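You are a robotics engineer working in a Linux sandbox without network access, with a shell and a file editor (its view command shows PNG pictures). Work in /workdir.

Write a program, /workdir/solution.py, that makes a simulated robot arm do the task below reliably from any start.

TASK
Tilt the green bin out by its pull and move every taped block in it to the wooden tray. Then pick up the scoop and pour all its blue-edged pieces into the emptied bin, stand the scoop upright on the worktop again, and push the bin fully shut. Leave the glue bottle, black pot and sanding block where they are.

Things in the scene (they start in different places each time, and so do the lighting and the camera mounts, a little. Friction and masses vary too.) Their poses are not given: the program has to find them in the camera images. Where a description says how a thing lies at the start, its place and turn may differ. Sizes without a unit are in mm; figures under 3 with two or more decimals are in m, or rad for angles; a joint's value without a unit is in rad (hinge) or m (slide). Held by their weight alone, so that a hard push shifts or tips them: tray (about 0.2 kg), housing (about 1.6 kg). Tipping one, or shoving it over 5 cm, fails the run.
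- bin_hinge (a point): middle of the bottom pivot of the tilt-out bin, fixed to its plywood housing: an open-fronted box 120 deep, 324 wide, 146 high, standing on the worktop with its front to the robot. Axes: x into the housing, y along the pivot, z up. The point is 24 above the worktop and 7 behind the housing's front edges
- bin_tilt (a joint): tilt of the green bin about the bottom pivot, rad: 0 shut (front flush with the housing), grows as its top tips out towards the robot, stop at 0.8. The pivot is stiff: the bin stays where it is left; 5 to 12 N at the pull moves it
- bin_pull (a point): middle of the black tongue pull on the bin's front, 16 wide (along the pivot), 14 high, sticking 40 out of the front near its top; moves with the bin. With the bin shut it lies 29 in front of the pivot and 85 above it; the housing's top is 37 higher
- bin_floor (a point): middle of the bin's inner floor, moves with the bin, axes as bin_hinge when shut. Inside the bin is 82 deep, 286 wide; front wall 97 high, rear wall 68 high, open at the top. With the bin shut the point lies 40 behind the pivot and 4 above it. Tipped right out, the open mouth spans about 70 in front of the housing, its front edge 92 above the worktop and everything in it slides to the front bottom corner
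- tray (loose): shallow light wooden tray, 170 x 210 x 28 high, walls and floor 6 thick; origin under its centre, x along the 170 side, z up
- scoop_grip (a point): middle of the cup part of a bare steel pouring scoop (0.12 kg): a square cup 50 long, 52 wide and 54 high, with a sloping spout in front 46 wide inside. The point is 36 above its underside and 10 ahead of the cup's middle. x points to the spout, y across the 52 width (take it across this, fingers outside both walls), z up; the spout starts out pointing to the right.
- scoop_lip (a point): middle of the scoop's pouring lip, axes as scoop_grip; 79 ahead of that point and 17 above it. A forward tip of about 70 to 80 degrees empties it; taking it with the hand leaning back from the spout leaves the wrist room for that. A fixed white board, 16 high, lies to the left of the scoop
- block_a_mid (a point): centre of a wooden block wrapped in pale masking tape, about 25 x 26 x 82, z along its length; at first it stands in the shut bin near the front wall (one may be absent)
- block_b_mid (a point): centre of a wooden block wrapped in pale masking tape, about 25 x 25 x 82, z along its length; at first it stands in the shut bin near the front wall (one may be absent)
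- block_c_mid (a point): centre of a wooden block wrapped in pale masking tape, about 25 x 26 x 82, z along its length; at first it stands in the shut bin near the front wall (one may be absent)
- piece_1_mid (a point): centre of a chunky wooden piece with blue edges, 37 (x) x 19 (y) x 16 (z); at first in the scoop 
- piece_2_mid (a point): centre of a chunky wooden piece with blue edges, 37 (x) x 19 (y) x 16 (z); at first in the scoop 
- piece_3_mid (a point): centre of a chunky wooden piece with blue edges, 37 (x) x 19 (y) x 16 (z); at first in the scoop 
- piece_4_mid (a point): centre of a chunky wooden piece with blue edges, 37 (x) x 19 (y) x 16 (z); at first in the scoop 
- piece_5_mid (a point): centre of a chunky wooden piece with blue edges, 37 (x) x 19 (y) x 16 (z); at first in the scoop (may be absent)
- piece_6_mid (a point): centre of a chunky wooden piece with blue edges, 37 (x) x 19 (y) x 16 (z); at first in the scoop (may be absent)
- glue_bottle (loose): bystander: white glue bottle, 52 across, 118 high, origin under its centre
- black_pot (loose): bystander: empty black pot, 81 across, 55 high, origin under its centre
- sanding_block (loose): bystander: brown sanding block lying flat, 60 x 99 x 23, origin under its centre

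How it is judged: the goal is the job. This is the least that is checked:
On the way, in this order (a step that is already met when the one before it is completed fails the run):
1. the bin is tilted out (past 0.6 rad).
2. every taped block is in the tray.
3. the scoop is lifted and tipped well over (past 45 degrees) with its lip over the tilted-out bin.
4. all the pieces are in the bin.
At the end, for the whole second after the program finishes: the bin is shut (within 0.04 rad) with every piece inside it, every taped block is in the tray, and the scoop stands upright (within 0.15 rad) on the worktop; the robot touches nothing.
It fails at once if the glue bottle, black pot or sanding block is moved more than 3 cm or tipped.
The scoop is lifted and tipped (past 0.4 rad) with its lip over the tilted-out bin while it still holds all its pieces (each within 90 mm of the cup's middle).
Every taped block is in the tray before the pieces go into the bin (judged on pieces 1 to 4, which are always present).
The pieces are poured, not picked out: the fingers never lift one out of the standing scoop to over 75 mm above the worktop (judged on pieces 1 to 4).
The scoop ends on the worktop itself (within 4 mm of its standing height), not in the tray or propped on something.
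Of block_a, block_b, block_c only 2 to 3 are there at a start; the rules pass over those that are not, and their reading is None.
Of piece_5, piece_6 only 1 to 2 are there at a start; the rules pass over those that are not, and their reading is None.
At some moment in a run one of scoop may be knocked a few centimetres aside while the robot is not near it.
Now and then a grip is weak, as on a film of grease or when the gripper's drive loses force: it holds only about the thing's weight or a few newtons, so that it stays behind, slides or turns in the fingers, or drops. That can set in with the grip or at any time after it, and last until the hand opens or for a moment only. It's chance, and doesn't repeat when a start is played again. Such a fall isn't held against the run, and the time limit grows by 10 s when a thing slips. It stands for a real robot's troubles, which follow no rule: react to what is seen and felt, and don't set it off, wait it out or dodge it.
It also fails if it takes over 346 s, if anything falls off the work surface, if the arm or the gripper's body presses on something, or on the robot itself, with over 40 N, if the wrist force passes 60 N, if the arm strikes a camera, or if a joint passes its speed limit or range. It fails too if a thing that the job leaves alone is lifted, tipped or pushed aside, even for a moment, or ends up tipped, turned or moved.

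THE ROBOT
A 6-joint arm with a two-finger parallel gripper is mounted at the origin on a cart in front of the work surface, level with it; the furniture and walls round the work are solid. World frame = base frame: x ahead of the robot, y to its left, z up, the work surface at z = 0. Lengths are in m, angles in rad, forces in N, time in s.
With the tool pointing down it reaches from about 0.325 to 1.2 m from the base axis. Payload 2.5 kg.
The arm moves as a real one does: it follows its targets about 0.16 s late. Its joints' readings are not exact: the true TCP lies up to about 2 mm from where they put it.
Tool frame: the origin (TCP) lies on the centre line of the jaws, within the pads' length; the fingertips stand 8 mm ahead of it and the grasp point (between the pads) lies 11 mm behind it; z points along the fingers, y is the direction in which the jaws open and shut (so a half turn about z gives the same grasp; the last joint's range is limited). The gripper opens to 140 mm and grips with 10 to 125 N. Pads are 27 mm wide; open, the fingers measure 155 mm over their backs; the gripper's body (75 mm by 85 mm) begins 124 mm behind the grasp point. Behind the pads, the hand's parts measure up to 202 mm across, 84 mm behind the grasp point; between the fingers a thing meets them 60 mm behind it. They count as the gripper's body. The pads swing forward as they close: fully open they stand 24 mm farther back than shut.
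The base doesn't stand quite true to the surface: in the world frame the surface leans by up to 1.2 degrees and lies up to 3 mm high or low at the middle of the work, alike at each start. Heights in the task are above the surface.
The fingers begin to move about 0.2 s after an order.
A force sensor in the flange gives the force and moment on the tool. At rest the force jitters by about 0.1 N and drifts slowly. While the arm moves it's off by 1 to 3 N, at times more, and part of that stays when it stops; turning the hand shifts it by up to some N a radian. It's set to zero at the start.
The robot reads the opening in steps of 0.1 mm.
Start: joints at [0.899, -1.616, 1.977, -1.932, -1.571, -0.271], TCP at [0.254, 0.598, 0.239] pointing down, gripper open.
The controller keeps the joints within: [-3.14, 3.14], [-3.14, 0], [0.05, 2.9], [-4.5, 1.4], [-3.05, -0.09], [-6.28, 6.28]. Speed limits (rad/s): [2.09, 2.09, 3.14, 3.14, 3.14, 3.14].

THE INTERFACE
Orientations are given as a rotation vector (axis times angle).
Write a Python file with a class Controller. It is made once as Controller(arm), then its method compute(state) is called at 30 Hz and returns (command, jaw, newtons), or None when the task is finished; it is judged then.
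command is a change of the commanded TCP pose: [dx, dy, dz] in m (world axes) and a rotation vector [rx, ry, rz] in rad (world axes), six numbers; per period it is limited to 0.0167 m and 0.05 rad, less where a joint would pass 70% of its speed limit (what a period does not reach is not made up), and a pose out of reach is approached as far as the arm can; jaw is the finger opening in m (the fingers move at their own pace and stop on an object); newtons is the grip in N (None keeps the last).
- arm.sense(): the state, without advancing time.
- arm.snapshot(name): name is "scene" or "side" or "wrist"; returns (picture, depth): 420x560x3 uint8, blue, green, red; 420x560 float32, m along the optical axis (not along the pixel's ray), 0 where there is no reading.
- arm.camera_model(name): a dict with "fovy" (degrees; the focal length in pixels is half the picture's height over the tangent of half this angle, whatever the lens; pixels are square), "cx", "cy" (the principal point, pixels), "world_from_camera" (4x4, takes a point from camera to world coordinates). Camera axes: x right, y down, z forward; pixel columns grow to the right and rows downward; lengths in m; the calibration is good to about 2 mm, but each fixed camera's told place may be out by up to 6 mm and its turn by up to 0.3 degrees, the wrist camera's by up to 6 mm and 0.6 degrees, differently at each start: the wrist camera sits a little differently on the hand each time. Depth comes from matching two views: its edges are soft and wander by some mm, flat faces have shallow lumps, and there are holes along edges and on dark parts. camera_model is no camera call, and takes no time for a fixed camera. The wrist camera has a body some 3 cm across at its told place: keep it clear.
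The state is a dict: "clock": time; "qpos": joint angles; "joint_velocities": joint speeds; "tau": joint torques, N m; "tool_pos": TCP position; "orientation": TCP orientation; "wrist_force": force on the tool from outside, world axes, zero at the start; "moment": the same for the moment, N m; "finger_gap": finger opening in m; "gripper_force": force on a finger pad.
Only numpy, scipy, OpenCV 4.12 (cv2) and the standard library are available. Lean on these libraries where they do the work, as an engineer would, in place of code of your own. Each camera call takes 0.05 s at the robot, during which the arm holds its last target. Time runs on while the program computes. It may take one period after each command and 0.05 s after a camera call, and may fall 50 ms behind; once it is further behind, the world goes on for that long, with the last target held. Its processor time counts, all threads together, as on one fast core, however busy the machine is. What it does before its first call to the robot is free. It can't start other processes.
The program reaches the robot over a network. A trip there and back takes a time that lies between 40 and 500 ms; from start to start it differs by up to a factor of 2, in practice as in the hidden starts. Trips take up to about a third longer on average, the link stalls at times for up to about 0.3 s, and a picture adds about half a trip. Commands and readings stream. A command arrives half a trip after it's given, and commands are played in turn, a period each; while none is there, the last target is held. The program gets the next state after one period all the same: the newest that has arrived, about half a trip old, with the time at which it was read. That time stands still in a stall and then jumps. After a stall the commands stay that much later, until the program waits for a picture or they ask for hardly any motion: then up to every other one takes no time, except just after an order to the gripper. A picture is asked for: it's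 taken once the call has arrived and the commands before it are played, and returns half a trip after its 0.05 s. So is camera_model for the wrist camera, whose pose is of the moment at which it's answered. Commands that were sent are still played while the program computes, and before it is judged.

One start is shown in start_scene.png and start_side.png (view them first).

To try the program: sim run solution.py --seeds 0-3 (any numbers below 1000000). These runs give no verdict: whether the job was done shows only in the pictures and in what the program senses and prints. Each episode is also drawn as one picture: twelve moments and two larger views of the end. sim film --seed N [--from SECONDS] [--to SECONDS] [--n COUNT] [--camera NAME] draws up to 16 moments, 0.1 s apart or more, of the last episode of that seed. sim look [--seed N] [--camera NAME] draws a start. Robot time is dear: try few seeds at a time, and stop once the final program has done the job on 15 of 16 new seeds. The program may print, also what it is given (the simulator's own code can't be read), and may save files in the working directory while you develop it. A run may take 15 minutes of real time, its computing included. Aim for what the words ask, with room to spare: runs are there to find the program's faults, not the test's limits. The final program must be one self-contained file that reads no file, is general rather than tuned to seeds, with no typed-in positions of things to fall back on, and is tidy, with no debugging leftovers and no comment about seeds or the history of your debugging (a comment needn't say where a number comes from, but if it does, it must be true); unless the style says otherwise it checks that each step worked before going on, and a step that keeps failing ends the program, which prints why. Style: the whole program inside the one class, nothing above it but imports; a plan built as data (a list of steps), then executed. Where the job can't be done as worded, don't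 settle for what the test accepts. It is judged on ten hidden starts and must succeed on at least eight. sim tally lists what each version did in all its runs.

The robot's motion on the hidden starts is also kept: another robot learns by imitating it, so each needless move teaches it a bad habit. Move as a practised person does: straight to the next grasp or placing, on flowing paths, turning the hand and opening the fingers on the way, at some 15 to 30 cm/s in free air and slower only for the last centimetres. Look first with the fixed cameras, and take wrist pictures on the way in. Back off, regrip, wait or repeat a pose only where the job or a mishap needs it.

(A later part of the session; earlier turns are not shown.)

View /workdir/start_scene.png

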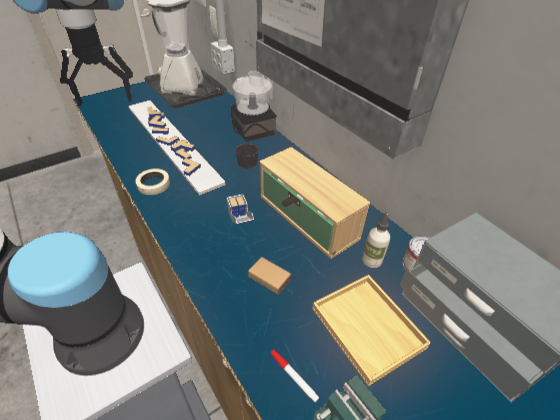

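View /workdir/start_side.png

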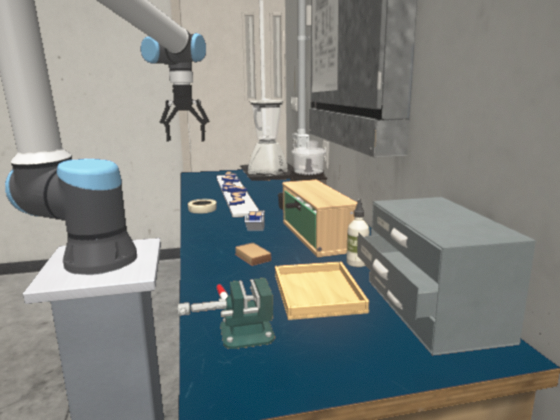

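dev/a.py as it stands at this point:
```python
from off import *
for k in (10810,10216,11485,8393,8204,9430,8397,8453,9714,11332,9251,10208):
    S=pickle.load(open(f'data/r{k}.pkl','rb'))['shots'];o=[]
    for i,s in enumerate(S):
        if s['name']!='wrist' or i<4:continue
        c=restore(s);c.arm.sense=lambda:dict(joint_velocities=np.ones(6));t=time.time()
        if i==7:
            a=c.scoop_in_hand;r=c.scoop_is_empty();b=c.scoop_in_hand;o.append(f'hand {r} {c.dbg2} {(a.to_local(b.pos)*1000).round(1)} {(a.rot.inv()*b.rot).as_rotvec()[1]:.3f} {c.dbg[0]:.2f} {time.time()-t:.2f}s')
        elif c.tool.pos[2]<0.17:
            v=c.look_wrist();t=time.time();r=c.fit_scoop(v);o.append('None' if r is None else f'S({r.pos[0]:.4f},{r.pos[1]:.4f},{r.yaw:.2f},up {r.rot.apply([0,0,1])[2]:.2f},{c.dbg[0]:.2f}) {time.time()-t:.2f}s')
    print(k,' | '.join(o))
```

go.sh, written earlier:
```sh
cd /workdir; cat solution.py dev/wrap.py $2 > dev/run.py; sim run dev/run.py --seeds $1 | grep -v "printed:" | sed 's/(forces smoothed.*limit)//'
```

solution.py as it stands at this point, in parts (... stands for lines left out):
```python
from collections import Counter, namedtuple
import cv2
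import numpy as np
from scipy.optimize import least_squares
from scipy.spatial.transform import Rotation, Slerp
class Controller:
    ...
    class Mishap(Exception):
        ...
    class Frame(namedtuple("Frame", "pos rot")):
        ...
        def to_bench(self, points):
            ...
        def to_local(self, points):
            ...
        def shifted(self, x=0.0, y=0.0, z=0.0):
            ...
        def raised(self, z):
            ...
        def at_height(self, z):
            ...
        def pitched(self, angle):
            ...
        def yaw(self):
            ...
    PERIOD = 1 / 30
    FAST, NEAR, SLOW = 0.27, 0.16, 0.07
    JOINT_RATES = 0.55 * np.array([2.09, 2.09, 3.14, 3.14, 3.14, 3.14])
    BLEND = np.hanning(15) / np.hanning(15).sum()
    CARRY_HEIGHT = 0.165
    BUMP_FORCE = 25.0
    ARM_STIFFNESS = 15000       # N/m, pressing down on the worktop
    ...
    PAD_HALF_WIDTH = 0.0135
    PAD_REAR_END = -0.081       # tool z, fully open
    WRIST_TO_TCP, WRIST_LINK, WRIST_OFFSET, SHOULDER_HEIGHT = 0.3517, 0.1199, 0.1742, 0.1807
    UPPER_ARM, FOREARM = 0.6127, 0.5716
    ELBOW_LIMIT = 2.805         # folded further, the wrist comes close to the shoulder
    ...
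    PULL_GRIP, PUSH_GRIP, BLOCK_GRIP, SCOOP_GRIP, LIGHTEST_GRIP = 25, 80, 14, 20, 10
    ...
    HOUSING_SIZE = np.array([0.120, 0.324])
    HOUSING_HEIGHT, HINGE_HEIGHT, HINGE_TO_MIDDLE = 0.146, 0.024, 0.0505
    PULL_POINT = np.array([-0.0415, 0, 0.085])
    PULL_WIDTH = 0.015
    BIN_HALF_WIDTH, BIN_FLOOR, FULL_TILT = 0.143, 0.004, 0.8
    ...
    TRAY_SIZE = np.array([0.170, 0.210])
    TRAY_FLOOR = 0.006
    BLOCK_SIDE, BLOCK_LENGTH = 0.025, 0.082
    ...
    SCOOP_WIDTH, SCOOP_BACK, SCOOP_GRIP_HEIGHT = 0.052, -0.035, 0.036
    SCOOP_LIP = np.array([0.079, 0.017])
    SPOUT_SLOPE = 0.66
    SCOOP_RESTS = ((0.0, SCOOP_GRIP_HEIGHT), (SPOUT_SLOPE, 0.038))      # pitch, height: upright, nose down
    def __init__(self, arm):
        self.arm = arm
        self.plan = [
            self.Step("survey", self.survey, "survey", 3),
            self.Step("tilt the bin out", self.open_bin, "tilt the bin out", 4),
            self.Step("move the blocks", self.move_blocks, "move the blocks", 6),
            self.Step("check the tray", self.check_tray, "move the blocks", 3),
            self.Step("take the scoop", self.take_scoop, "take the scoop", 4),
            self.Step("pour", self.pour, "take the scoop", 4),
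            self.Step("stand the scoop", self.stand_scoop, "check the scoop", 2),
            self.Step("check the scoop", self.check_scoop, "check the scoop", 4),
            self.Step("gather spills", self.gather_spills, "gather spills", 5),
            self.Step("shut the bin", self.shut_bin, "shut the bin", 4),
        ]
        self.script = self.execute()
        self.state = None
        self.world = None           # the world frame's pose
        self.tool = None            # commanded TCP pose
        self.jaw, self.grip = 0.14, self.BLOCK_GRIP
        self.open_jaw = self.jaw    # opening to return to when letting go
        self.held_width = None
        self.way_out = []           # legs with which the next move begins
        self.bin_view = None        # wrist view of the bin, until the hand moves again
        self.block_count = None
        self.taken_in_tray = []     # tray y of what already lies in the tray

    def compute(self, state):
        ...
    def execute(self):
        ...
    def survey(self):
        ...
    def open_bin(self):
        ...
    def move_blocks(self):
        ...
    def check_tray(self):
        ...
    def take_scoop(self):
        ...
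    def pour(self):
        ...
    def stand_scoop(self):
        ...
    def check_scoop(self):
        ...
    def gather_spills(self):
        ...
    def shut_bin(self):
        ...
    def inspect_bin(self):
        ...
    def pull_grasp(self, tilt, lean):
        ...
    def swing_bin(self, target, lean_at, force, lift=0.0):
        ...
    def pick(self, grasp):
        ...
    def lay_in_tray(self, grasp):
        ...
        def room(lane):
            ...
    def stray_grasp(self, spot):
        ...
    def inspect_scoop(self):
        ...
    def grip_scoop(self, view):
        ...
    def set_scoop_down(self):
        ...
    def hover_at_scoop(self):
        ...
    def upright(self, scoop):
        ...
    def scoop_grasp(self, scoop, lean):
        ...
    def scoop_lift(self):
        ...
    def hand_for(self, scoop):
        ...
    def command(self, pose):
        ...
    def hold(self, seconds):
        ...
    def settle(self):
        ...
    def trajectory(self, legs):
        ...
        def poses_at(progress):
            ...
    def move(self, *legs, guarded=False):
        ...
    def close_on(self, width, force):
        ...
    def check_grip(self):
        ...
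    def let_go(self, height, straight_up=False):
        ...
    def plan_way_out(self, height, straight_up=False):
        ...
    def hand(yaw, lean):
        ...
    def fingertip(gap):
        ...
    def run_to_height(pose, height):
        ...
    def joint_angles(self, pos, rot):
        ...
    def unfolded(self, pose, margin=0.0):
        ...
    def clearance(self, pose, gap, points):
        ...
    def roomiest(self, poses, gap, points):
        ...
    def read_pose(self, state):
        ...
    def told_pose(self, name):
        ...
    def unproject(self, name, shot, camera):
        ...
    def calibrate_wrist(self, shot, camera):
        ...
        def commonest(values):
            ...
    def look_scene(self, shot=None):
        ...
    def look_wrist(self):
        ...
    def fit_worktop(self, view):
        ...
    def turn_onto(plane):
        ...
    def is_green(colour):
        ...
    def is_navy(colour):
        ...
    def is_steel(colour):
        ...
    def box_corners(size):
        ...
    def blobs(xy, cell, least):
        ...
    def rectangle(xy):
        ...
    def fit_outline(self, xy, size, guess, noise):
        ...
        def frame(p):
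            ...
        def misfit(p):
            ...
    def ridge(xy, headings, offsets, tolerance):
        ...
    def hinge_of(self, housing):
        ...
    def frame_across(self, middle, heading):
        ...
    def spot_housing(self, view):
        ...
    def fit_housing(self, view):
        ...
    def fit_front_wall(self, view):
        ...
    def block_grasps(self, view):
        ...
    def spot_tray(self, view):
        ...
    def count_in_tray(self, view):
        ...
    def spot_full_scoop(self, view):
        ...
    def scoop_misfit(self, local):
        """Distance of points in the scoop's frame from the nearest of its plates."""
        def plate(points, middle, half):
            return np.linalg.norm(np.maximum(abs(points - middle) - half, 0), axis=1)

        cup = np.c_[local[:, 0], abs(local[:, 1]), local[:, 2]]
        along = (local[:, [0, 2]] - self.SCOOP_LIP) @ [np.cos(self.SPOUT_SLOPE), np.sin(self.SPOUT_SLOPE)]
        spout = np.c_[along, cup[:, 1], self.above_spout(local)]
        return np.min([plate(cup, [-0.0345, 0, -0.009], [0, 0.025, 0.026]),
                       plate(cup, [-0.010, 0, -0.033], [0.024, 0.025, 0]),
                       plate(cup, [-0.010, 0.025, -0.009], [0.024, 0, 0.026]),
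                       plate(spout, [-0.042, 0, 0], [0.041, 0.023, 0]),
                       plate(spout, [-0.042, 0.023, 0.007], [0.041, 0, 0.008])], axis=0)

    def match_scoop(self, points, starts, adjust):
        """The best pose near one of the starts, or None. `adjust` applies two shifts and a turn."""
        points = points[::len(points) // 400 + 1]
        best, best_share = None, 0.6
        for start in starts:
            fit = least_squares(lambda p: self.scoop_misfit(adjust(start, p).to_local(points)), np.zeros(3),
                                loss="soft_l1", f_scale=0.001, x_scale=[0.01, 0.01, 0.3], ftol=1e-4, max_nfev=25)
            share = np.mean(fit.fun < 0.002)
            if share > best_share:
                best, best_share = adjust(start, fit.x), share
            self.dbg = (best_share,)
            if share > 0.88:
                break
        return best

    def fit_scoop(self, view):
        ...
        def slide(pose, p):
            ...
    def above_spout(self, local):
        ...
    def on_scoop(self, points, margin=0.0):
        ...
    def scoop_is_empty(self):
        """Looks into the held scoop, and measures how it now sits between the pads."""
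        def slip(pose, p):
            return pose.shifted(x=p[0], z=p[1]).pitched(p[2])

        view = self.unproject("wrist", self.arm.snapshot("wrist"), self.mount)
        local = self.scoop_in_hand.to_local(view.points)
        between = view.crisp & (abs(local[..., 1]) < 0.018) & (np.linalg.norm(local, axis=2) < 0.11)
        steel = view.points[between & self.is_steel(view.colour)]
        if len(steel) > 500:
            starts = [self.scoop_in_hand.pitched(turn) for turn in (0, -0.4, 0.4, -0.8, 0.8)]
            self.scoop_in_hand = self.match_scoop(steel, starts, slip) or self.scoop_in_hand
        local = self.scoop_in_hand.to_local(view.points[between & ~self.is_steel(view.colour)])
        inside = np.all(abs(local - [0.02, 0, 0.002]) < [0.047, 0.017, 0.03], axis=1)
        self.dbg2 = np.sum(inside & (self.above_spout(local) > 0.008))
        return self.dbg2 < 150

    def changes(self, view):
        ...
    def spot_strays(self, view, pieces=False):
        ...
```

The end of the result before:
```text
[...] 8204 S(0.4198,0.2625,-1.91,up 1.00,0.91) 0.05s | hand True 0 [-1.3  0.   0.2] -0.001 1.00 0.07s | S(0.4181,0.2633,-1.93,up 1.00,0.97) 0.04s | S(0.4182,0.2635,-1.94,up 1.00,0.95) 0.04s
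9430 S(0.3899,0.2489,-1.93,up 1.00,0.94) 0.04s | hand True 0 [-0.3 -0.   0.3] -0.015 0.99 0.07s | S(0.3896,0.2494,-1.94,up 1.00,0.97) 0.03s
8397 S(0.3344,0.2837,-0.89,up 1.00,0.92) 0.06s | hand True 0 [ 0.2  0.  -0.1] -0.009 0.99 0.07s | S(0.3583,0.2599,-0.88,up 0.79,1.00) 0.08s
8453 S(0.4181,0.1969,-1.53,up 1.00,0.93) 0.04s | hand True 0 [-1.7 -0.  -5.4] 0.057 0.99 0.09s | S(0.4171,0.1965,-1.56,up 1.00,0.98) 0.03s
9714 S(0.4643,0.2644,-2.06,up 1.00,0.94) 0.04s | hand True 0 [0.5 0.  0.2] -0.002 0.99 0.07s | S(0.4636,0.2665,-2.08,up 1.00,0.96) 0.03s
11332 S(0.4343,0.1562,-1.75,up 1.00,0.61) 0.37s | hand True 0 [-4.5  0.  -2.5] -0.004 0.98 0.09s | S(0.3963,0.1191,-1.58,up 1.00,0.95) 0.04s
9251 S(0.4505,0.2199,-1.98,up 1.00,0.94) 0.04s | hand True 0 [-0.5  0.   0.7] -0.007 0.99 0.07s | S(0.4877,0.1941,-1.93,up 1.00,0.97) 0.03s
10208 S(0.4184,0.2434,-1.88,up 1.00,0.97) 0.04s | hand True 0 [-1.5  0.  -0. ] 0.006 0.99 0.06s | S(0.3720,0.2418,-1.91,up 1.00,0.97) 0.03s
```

```bash
cd /workdir; python3 - <<'E'
s=open('solution.py').read()
def rep(a,b,n=1):
    global s
    assert s.count(a)==n,a
    s=s.replace(a,b)
rep('''from the nearest of its plates."""''','''from its nearest plate, or the top of a layer of pieces."""''')
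rep('''                       plate(spout, [-0.042, 0, 0]''','''                       plate(cup, [-0.013, 0, 0.015], [0.019, 0.022, 0.001]),
                       plate(cup, [-0.013, 0, -0.001], [0.019, 0.022, 0.001]),
                       plate(spout, [-0.042, 0, 0]''')
rep("view.points[between & ~self.is_steel(view.colour)]","view.points[between]")
rep("best, best_share = None, 0.6","best, best_share = None, 0.7")
open('solution.py','w').write(s)
E
python3 dev/a.py
```

```text
10810 S(0.4505,0.2294,-1.64,up 1.00,0.97) 0.05s | hand True 0 [-1.3  0.   0.4] 0.001 0.99 0.14s | S(0.4529,0.2295,-1.67,up 1.00,0.99) 0.04s
10216 S(0.4682,0.2022,-1.19,up 1.00,0.98) 0.05s | hand True 0 [1.2 0.  0.6] -0.013 0.98 0.07s | S(0.4787,0.1709,-1.21,up 0.79,0.98) 0.08s | S(0.4811,0.1720,-1.21,up 0.79,1.00) 0.09s
11485 S(0.4178,0.2475,-1.23,up 1.00,0.97) 0.05s | hand True 0 [-6.8 -0.  -0.4] 0.006 0.98 0.09s | S(0.4209,0.2419,-1.27,up 1.00,0.96) 0.03s
8393 S(0.4120,0.2054,-2.50,up 1.00,0.98) 0.04s | hand True 1 [-2.7 -0.   0.2] 0.006 0.99 0.08s | S(0.4120,0.2057,-2.52,up 1.00,0.98) 0.05s
8204 S(0.4197,0.2629,-1.92,up 1.00,0.96) 0.04s | hand True 0 [-1.4 -0.   0.1] -0.000 1.00 0.09s | S(0.4182,0.2634,-1.93,up 1.00,0.97) 0.04s | S(0.4172,0.2639,-1.93,up 1.00,0.96) 0.04s
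9430 S(0.3909,0.2489,-1.95,up 1.00,0.97) 0.04s | hand True 2 [-0.3 -0.   0.3] -0.015 0.99 0.07s | S(0.3897,0.2496,-1.94,up 1.00,0.98) 0.04s
8397 S(0.3341,0.2838,-0.88,up 1.00,0.97) 0.05s | hand True 0 [ 0.1 -0.  -0.1] -0.008 1.00 0.06s | S(0.3583,0.2599,-0.88,up 0.79,1.00) 0.14s
8453 S(0.4179,0.1972,-1.54,up 1.00,0.98) 0.03s | hand True 0 [-1.7 -0.  -5.4] 0.057 0.99 0.06s | S(0.4172,0.1966,-1.56,up 1.00,0.98) 0.03s
9714 S(0.4647,0.2645,-2.07,up 1.00,0.95) 0.04s | hand True 1 [ 0.1 -0.   0.1] 0.002 0.99 0.06s | S(0.4637,0.2666,-2.08,up 1.00,0.97) 0.03s
11332 S(0.4261,0.1579,-1.61,up 1.00,0.97) 0.03s | hand True 0 [-4.9  0.  -2.6] -0.001 0.99 0.06s | S(0.3946,0.1193,-1.56,up 1.00,0.97) 0.04s
9251 S(0.4504,0.2201,-1.98,up 1.00,0.97) 0.04s | hand True 0 [-0.8  0.   0.6] -0.005 0.99 0.08s | S(0.4889,0.1937,-1.95,up 1.00,0.97) 0.04s
10208 S(0.4178,0.2436,-1.87,up 1.00,0.98) 0.04s | hand True 0 [-1.5  0.  -0. ] 0.007 0.99 0.06s | S(0.3717,0.2420,-1.90,up 1.00,0.97) 0.04s
```

```bash
cd /workdir; cat > dev/inj.py <<'E'
    MODE={10810:'transit',10216:'topple',11485:'inbin',8393:'spill',8204:'scoopdrop',9430:'closeslip',8397:'rim',8453:'openslip'}
    def _inject(s,r):
        m=s.MODE.get(s._id);t=s.state['clock'];c,j,g=r;z=s.tool.pos[2]
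        if not hasattr(s,'_t') and s.held_width:
            y=s.hinge.to_local(s.tool.pos)[1]
            if (m=='transit' and s._step=='move the blocks' and z>0.16 and -0.06<y<0 and len(s.taken_in_tray)>0) or (m=='inbin' and s._step=='move the blocks' and z>0.125) \
               or (m=='rim' and s._step=='move the blocks' and z>0.175) or (m=='scoopdrop' and s._step=='pour' and z>0.055) or (m=='closeslip' and s._step=='shut the bin' and z>0.058) or (m=='openslip' and s._step=='tilt the bin out' and z<0.095): s._t=t;s._w0=s.held_width;s._note.append(f'INJECT {t:.1f}')
        if hasattr(s,'_t') and j==0:
            if m=='closeslip' and t<s._t+2: j=0.018
            elif t<s._t+(0.9 if m=='openslip' else 0.3): j=s._w0+0.006
        return c,j,g
    def hand_for(s,p):
        if s.MODE.get(s._id)=='spill' and s._step=='pour' and p.pos[2]>0.175: p=p._replace(pos=p.pos-[0.03,0,0])
        return super().hand_for(p)
    def set_scoop_down(s):
        if s.MODE.get(s._id)=='topple' and s._step=='stand the scoop':
            yield from s.move(s.Leg(s.hand_for(s.scoop.raised(0.008).pitched(0.5)),0.1));yield from s.settle();yield from s.let_go(0.1)
        else: yield from super().set_scoop_down()
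E
bash dev/go.sh 4-11 dev/inj.py | sed 's/dT\[[^]]*\] //g'
```

```text
seed 4: ran (89.01 s, 0.47 s of it while the program computed)
  peaks : {'wrist_N': 19.68, 'joint_speed': 0.57}
    20.9 s, move the blocks: the thing slipped out of the fingers
    30.4 s, move the blocks: the dropped thing is too wide to be a block or a piece
    34.0 s, move the blocks: the dropped thing is too wide to be a block or a piece
    41.3 s, move the blocks: the fingers closed to 53 mm, not 27 mm
    46.5 s, move the blocks: the dropped thing is too wide to be a block or a piece
    78.5 s, gather spills: the dropped thing is too wide to be a block or a piece
    Done.
    id 10810 [survey 0.0] [tilt the bin out 0.0] H(0.6309,-0.0002,-0.097) tilt -0.000/-6.4 clr 69 gap 14.6 H(0.6304,-0.0002,-0.098) tilt 0.796/0.2 [move the blocks 10.5] blocks [24, 24, 26] gap 24.8 gap 24.9 INJECT 19.9 [move the blocks 20.9] H(0.6303,-0.0004,-0.097) tilt 0.796/0.2 blocks [25] tray 1 1.15 gap 25.0 [move the blocks 30.4] H(0.6306,0.0002,-0.098) tilt 0.788/-0.4 blocks [] tray 2 2.23 [move the blocks 34.0] H(0.6306,-0.0005,-0.097) tilt 0.788/-0.4 blocks [] tray 2 2.11 room[1, 1, 0, 3, -3, 3] [move the blocks 41.3] H(0.6303,0.0001,-0.099) tilt 0.796/0.3 blocks [] tray 2 2.12 [move the blocks 46.5] H(0.6305,-0.0003,-0.099) tilt 0.796/0.2 blocks [] tray 2 1.96 room[4, 4, 1, 5, -2, 5] gap 25.0 [check the tray 57.9] tray 3 3.17 [take the scoop 61.5] S(0.452,0.229,-1.66,up 1.00,0.97) room[12, 11, 12, 13, 14] gap 51.5 [pour 64.6] empty True moved [0.9 0.  0.4] 0.00 [0.9975] 0 [stand the scoop 68.8] [check the scoop 72.1] S(0.453,0.230,-1.66,up 1.00,0.98) [gather spills 73.4] H(0.6304,-0.0006,-0.099) tilt 0.796/0.2 [gather spills 78.5] H(0.6301,-0.0005,-0.098) tilt 0.800/0.8 [shut the bin 80.4] clr 69 gap 14.5 H(0.6338,-0.0010,-0.095) tilt -0.004/-5.7
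    peaks {'tilt the bin out': 22, 'move the blocks': 21, 'check the tray': 16, 'take the scoop': 13, 'pour': 14, 'stand the scoop': 14, 'check the scoop': 13, 'gather spills': 14, 'shut the bin': 11}
seed 5: ran (54.89 s, 0.35 s of it while the program computed)
  peaks : {'wrist_N': 19.13, 'joint_speed': 0.57}
    42.6 s, check the scoop: the scoop had toppled and was stood up again
    Done.
    id 10216 [survey 0.0] [tilt the bin out 0.0] H(0.6255,-0.0141,-0.112) tilt -0.000/-6.4 clr 73 gap 14.6 H(0.6254,-0.0149,-0.111) tilt 0.792/-0.4 [move the blocks 10.4] blocks [25, 26] gap 25.0 gap 24.8 [check the tray 22.2] tray 2 2.17 [take the scoop 25.8] S(0.469,0.202,-1.20,up 1.00,0.98) room[12, 11, 13, 13, 14] gap 51.5 [pour 29.0] empty True moved [1.1 0.  0.6] 0.00 [0.9975] 0 [stand the scoop 33.1] [check the scoop 36.6] S(0.472,0.197,-1.20,up 0.79,0.99) room[21, 21, 18, 16, 15] gap 51.5 [check the scoop 42.6] S(0.471,0.200,-1.21,up 1.00,0.99) [gather spills 43.9] H(0.6256,-0.0149,-0.110) tilt 0.792/-0.4 [shut the bin 46.4] clr 54 gap 14.6 H(0.6290,-0.0160,-0.107) tilt -0.000/-6.5
    peaks {'tilt the bin out': 20, 'move the blocks': 7, 'check the tray': 7, 'take the scoop': 6, 'pour': 16, 'stand the scoop': 17, 'check the scoop': 11, 'gather spills': 6, 'shut the bin': 11}
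seed 6: ran (51.19 s, 0.24 s of it while the program computed)
  peaks : {'wrist_N': 16.63, 'joint_speed': 0.56}
    12.7 s, move the blocks: the thing slipped out of the fingers
    Done.
    id 11485 [survey 0.0] [tilt the bin out 0.0] H(0.5585,0.0624,-0.031) tilt -0.004/-5.3 clr 25 gap 14.6 H(0.5588,0.0623,-0.031) tilt 0.796/0.1 [move the blocks 9.1] blocks [24, 25] gap 24.8 INJECT 11.8 [move the blocks 12.7] H(0.5586,0.0628,-0.031) tilt 0.804/0.8 blocks [24, 26] tray 0 0.00 gap 24.9 gap 25.0 [check the tray 26.3] tray 2 2.27 [take the scoop 29.7] S(0.418,0.247,-1.25,up 1.00,0.99) room[12, 11, 12, 13, 14] gap 51.5 [pour 32.6] empty True moved [ 1.1 -0.  -2. ] 0.02 [0.9974] 0 [stand the scoop 36.5] [check the scoop 39.6] S(0.416,0.249,-1.23,up 1.00,0.98) [gather spills 40.8] H(0.5589,0.0623,-0.029) tilt 0.796/0.2 [shut the bin 43.2] clr 22 gap 14.6 H(0.5640,0.0625,-0.030) tilt -0.004/-5.9
    peaks {'tilt the bin out': 20, 'move the blocks': 16, 'check the tray': 13, 'take the scoop': 14, 'pour': 14, 'stand the scoop': 14, 'check the scoop': 14, 'gather spills': 14, 'shut the bin': 14}
seed 7: ran (69.94 s, 0.4 s of it while the program computed)
  peaks : {'wrist_N': 17.38, 'joint_speed': 0.59}
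    60.0 s, gather spills: 2 spilled pieces had to be gathered
    Done.
    id 8393 [survey 0.0] [tilt the bin out 0.0] H(0.5993,0.0651,-0.064) tilt -0.004/-5.3 clr 40 gap 14.6 H(0.5995,0.0651,-0.060) tilt 0.784/0.2 [move the blocks 10.3] blocks [24, 24] gap 24.6 gap 24.8 [check the tray 24.0] tray 2 1.96 [take the scoop 28.1] S(0.412,0.204,-2.52,up 1.00,0.96) room[12, 11, 12, 13, 14] gap 51.5 [pour 31.3] empty True moved [ 0.5  0.  -0. ] 0.01 [0.9974] 0 [stand the scoop 35.1] [check the scoop 38.6] S(0.413,0.205,-2.51,up 1.00,0.97) [gather spills 39.9] H(0.5998,0.0652,-0.061) tilt 0.788/0.3 room[17, 17, 12, 3, 8, -10] gap 15.4 room[-2, -2, -1, -3, -1, -3] gap 18.1 [gather spills 60.0] H(0.5995,0.0653,-0.062) tilt 0.784/0.2 [shut the bin 61.3] clr 58 gap 14.5 H(0.6021,0.0651,-0.059) tilt -0.004/-5.1
    peaks {'tilt the bin out': 19, 'move the blocks': 16, 'check the tray': 8, 'take the scoop': 7, 'pour': 12, 'stand the scoop': 11, 'check the scoop': 7, 'gather spills': 10, 'shut the bin': 12}
seed 8: ran (54.28 s, 0.28 s of it while the program computed)
  peaks : {'wrist_N': 18.68, 'joint_speed': 0.58}
    31.2 s, pour: the thing slipped out of the fingers
    Done.
    id 8204 [survey 0.0] [tilt the bin out 0.0] H(0.5766,0.1196,0.059) tilt -0.004/-6.4 clr 50 gap 14.6 H(0.5761,0.1187,0.064) tilt 0.792/0.1 [move the blocks 9.4] blocks [27, 25] gap 25.8 gap 24.8 [check the tray 22.9] tray 2 2.10 [take the scoop 26.8] S(0.420,0.263,-1.94,up 1.00,0.94) room[7, 7, 7, 7, 7] gap 51.5 [pour 29.7] INJECT 30.2 [take the scoop 31.2] S(0.420,0.267,-1.99,up 1.00,0.96) room[10, 10, 10, 10, 10] gap 51.5 [pour 34.9] empty True moved [0.7 0.  0.2] 0.00 [0.9974] 0 [stand the scoop 38.7] [check the scoop 42.0] S(0.418,0.269,-1.98,up 1.00,0.99) [gather spills 43.2] H(0.5771,0.1188,0.064) tilt 0.796/-0.3 [shut the bin 46.1] clr 32 gap 14.5 H(0.5797,0.1172,0.064) tilt -0.004/-5.7
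    peaks {'tilt the bin out': 21, 'move the blocks': 15, 'check the tray': 21, 'take the scoop': 20, 'pour': 21, 'stand the scoop': 20, 'check the scoop': 20, 'gather spills': 21, 'shut the bin': 23}
seed 9: ran (57.36 s, 0.14 s of it while the program computed)
  peaks : {'wrist_N': 18.1, 'joint_speed': 0.57}
    50.4 s, shut the bin: the bin is still out by 0.576 rad
    Done.
    id 9430 [survey 0.0] [tilt the bin out 0.0] H(0.6115,-0.0287,0.065) tilt -0.012/-6.5 clr 53 gap 14.6 H(0.6117,-0.0292,0.067) tilt 0.800/0.2 [move the blocks 9.5] blocks [27, 25, 25] gap 24.6 gap 25.1 gap 25.0 [check the tray 26.0] tray 3 3.22 [take the scoop 29.7] S(0.391,0.249,-1.95,up 1.00,0.97) room[12, 11, 12, 13, 14] gap 51.5 [pour 32.5] empty True moved [ 1.6 -0.   0.3] 0.01 [0.9949] 0 [stand the scoop 37.2] [check the scoop 40.3] S(0.391,0.251,-1.95,up 1.00,0.98) [gather spills 41.5] H(0.6119,-0.0291,0.066) tilt 0.800/0.2 [shut the bin 44.5] clr 54 gap 14.6 INJECT 47.4 H(0.6431,-0.0265,0.066) tilt 0.576/0.3 [shut the bin 50.4] clr 65 gap 14.5 H(0.6459,-0.0266,0.069) tilt -0.000/-6.0
    peaks {'tilt the bin out': 19, 'move the blocks': 11, 'check the tray': 11, 'take the scoop': 10, 'pour': 11, 'stand the scoop': 11, 'check the scoop': 10, 'gather spills': 10, 'shut the bin': 16}
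seed 10: ran (51.0 s, 0.24 s of it while the program computed)
  peaks : {'wrist_N': 19.57, 'joint_speed': 0.48}
    14.6 s, move the blocks: the thing slipped out of the fingers
    31.3 s, move the blocks: the dropped thing is too wide to be a block or a piece
    35.8 s, move the blocks: the dropped thing is too wide to be a block or a piece
    40.2 s, move the blocks: the dropped thing is too wide to be a block or a piece
    44.6 s, move the blocks: the dropped thing is too wide to be a block or a piece
    49.0 s, move the blocks: the dropped thing is too wide to be a block or a piece
    Stopping: 'move the blocks' failed 6 times.
    id 8397 [survey 0.0] [tilt the bin out 0.0] H(0.6000,0.0634,-0.033) tilt -0.004/-5.8 clr 81 gap 14.6 H(0.5997,0.0643,-0.032) tilt 0.788/0.2 [move the blocks 10.1] blocks [26, 25, 25] gap 24.9 INJECT 13.4 [move the blocks 14.6] H(0.5999,0.0641,-0.033) tilt 0.792/0.2 blocks [25, 25] tray 0 0.00 gap 24.6 gap 24.9 [move the blocks 31.3] H(0.6000,0.0643,-0.033) tilt 0.792/0.2 blocks [] tray 2 1.97 [move the blocks 35.8] H(0.6001,0.0639,-0.032) tilt 0.792/0.2 blocks [] tray 2 1.91 [move the blocks 40.2] H(0.6000,0.0639,-0.032) tilt 0.792/0.2 blocks [] tray 2 2.00 [move the blocks 44.6] H(0.5997,0.0640,-0.032) tilt 0.788/0.2 blocks [] tray 2 2.07 dT[ 0.  -0.  -0.6]
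    peaks {'tilt the bin out': 20, 'move the blocks': 8}
seed 11: ran (53.89 s, 0.28 s of it while the program computed)
  peaks : {'wrist_N': 24.51, 'joint_speed': 0.56}
    10.1 s, tilt the bin out: the bin is out by only 0.20 rad
    Done.
    id 8453 [survey 0.0] [tilt the bin out 0.0] H(0.5365,0.0327,-0.121) tilt 0.004/-5.1 clr 11 gap 14.5 INJECT 7.3 H(0.5365,0.0322,-0.116) tilt 0.196/-4.6 [tilt the bin out 10.1] clr 12 gap 14.6 H(0.5372,0.0313,-0.111) tilt 0.792/-0.4 [move the blocks 15.2] blocks [26, 26] gap 25.0 gap 24.6 [check the tray 27.5] tray 2 2.17 [take the scoop 30.9] S(0.409,0.216,-1.65,up 1.00,0.96) room[11, 11, 12, 13, 14] gap 51.5 [pour 34.1] empty True moved [1.8 0.  0. ] 0.00 [0.9974] 0 [stand the scoop 37.9] [check the scoop 41.2] S(0.409,0.218,-1.68,up 1.00,0.98) [gather spills 42.5] H(0.5369,0.0316,-0.114) tilt 0.796/0.2 [shut the bin 45.3] clr 16 gap 14.5 H(0.5397,0.0302,-0.114) tilt -0.000/-5.8
    peaks {'tilt the bin out': 29, 'move the blocks': 10, 'check the tray': 11, 'take the scoop': 11, 'pour': 12, 'stand the scoop': 11, 'check the scoop': 11, 'gather spills': 11, 'shut the bin': 13}
seed 4 drawn, picture: /workdir/pics/film_51_4.png
seed 5 drawn, picture: /workdir/pics/film_51_5.png
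seed 6 drawn, picture: /workdir/pics/film_51_6.png
seed 7 drawn, picture: /workdir/pics/film_51_7.png
seed 8 drawn, picture: /workdir/pics/film_51_8.png
seed 9 drawn, picture: /workdir/pics/film_51_9.png
seed 10 drawn, picture: /workdir/pics/film_51_10.png
seed 11 drawn, picture: /workdir/pics/film_51_11.png
8 run
```

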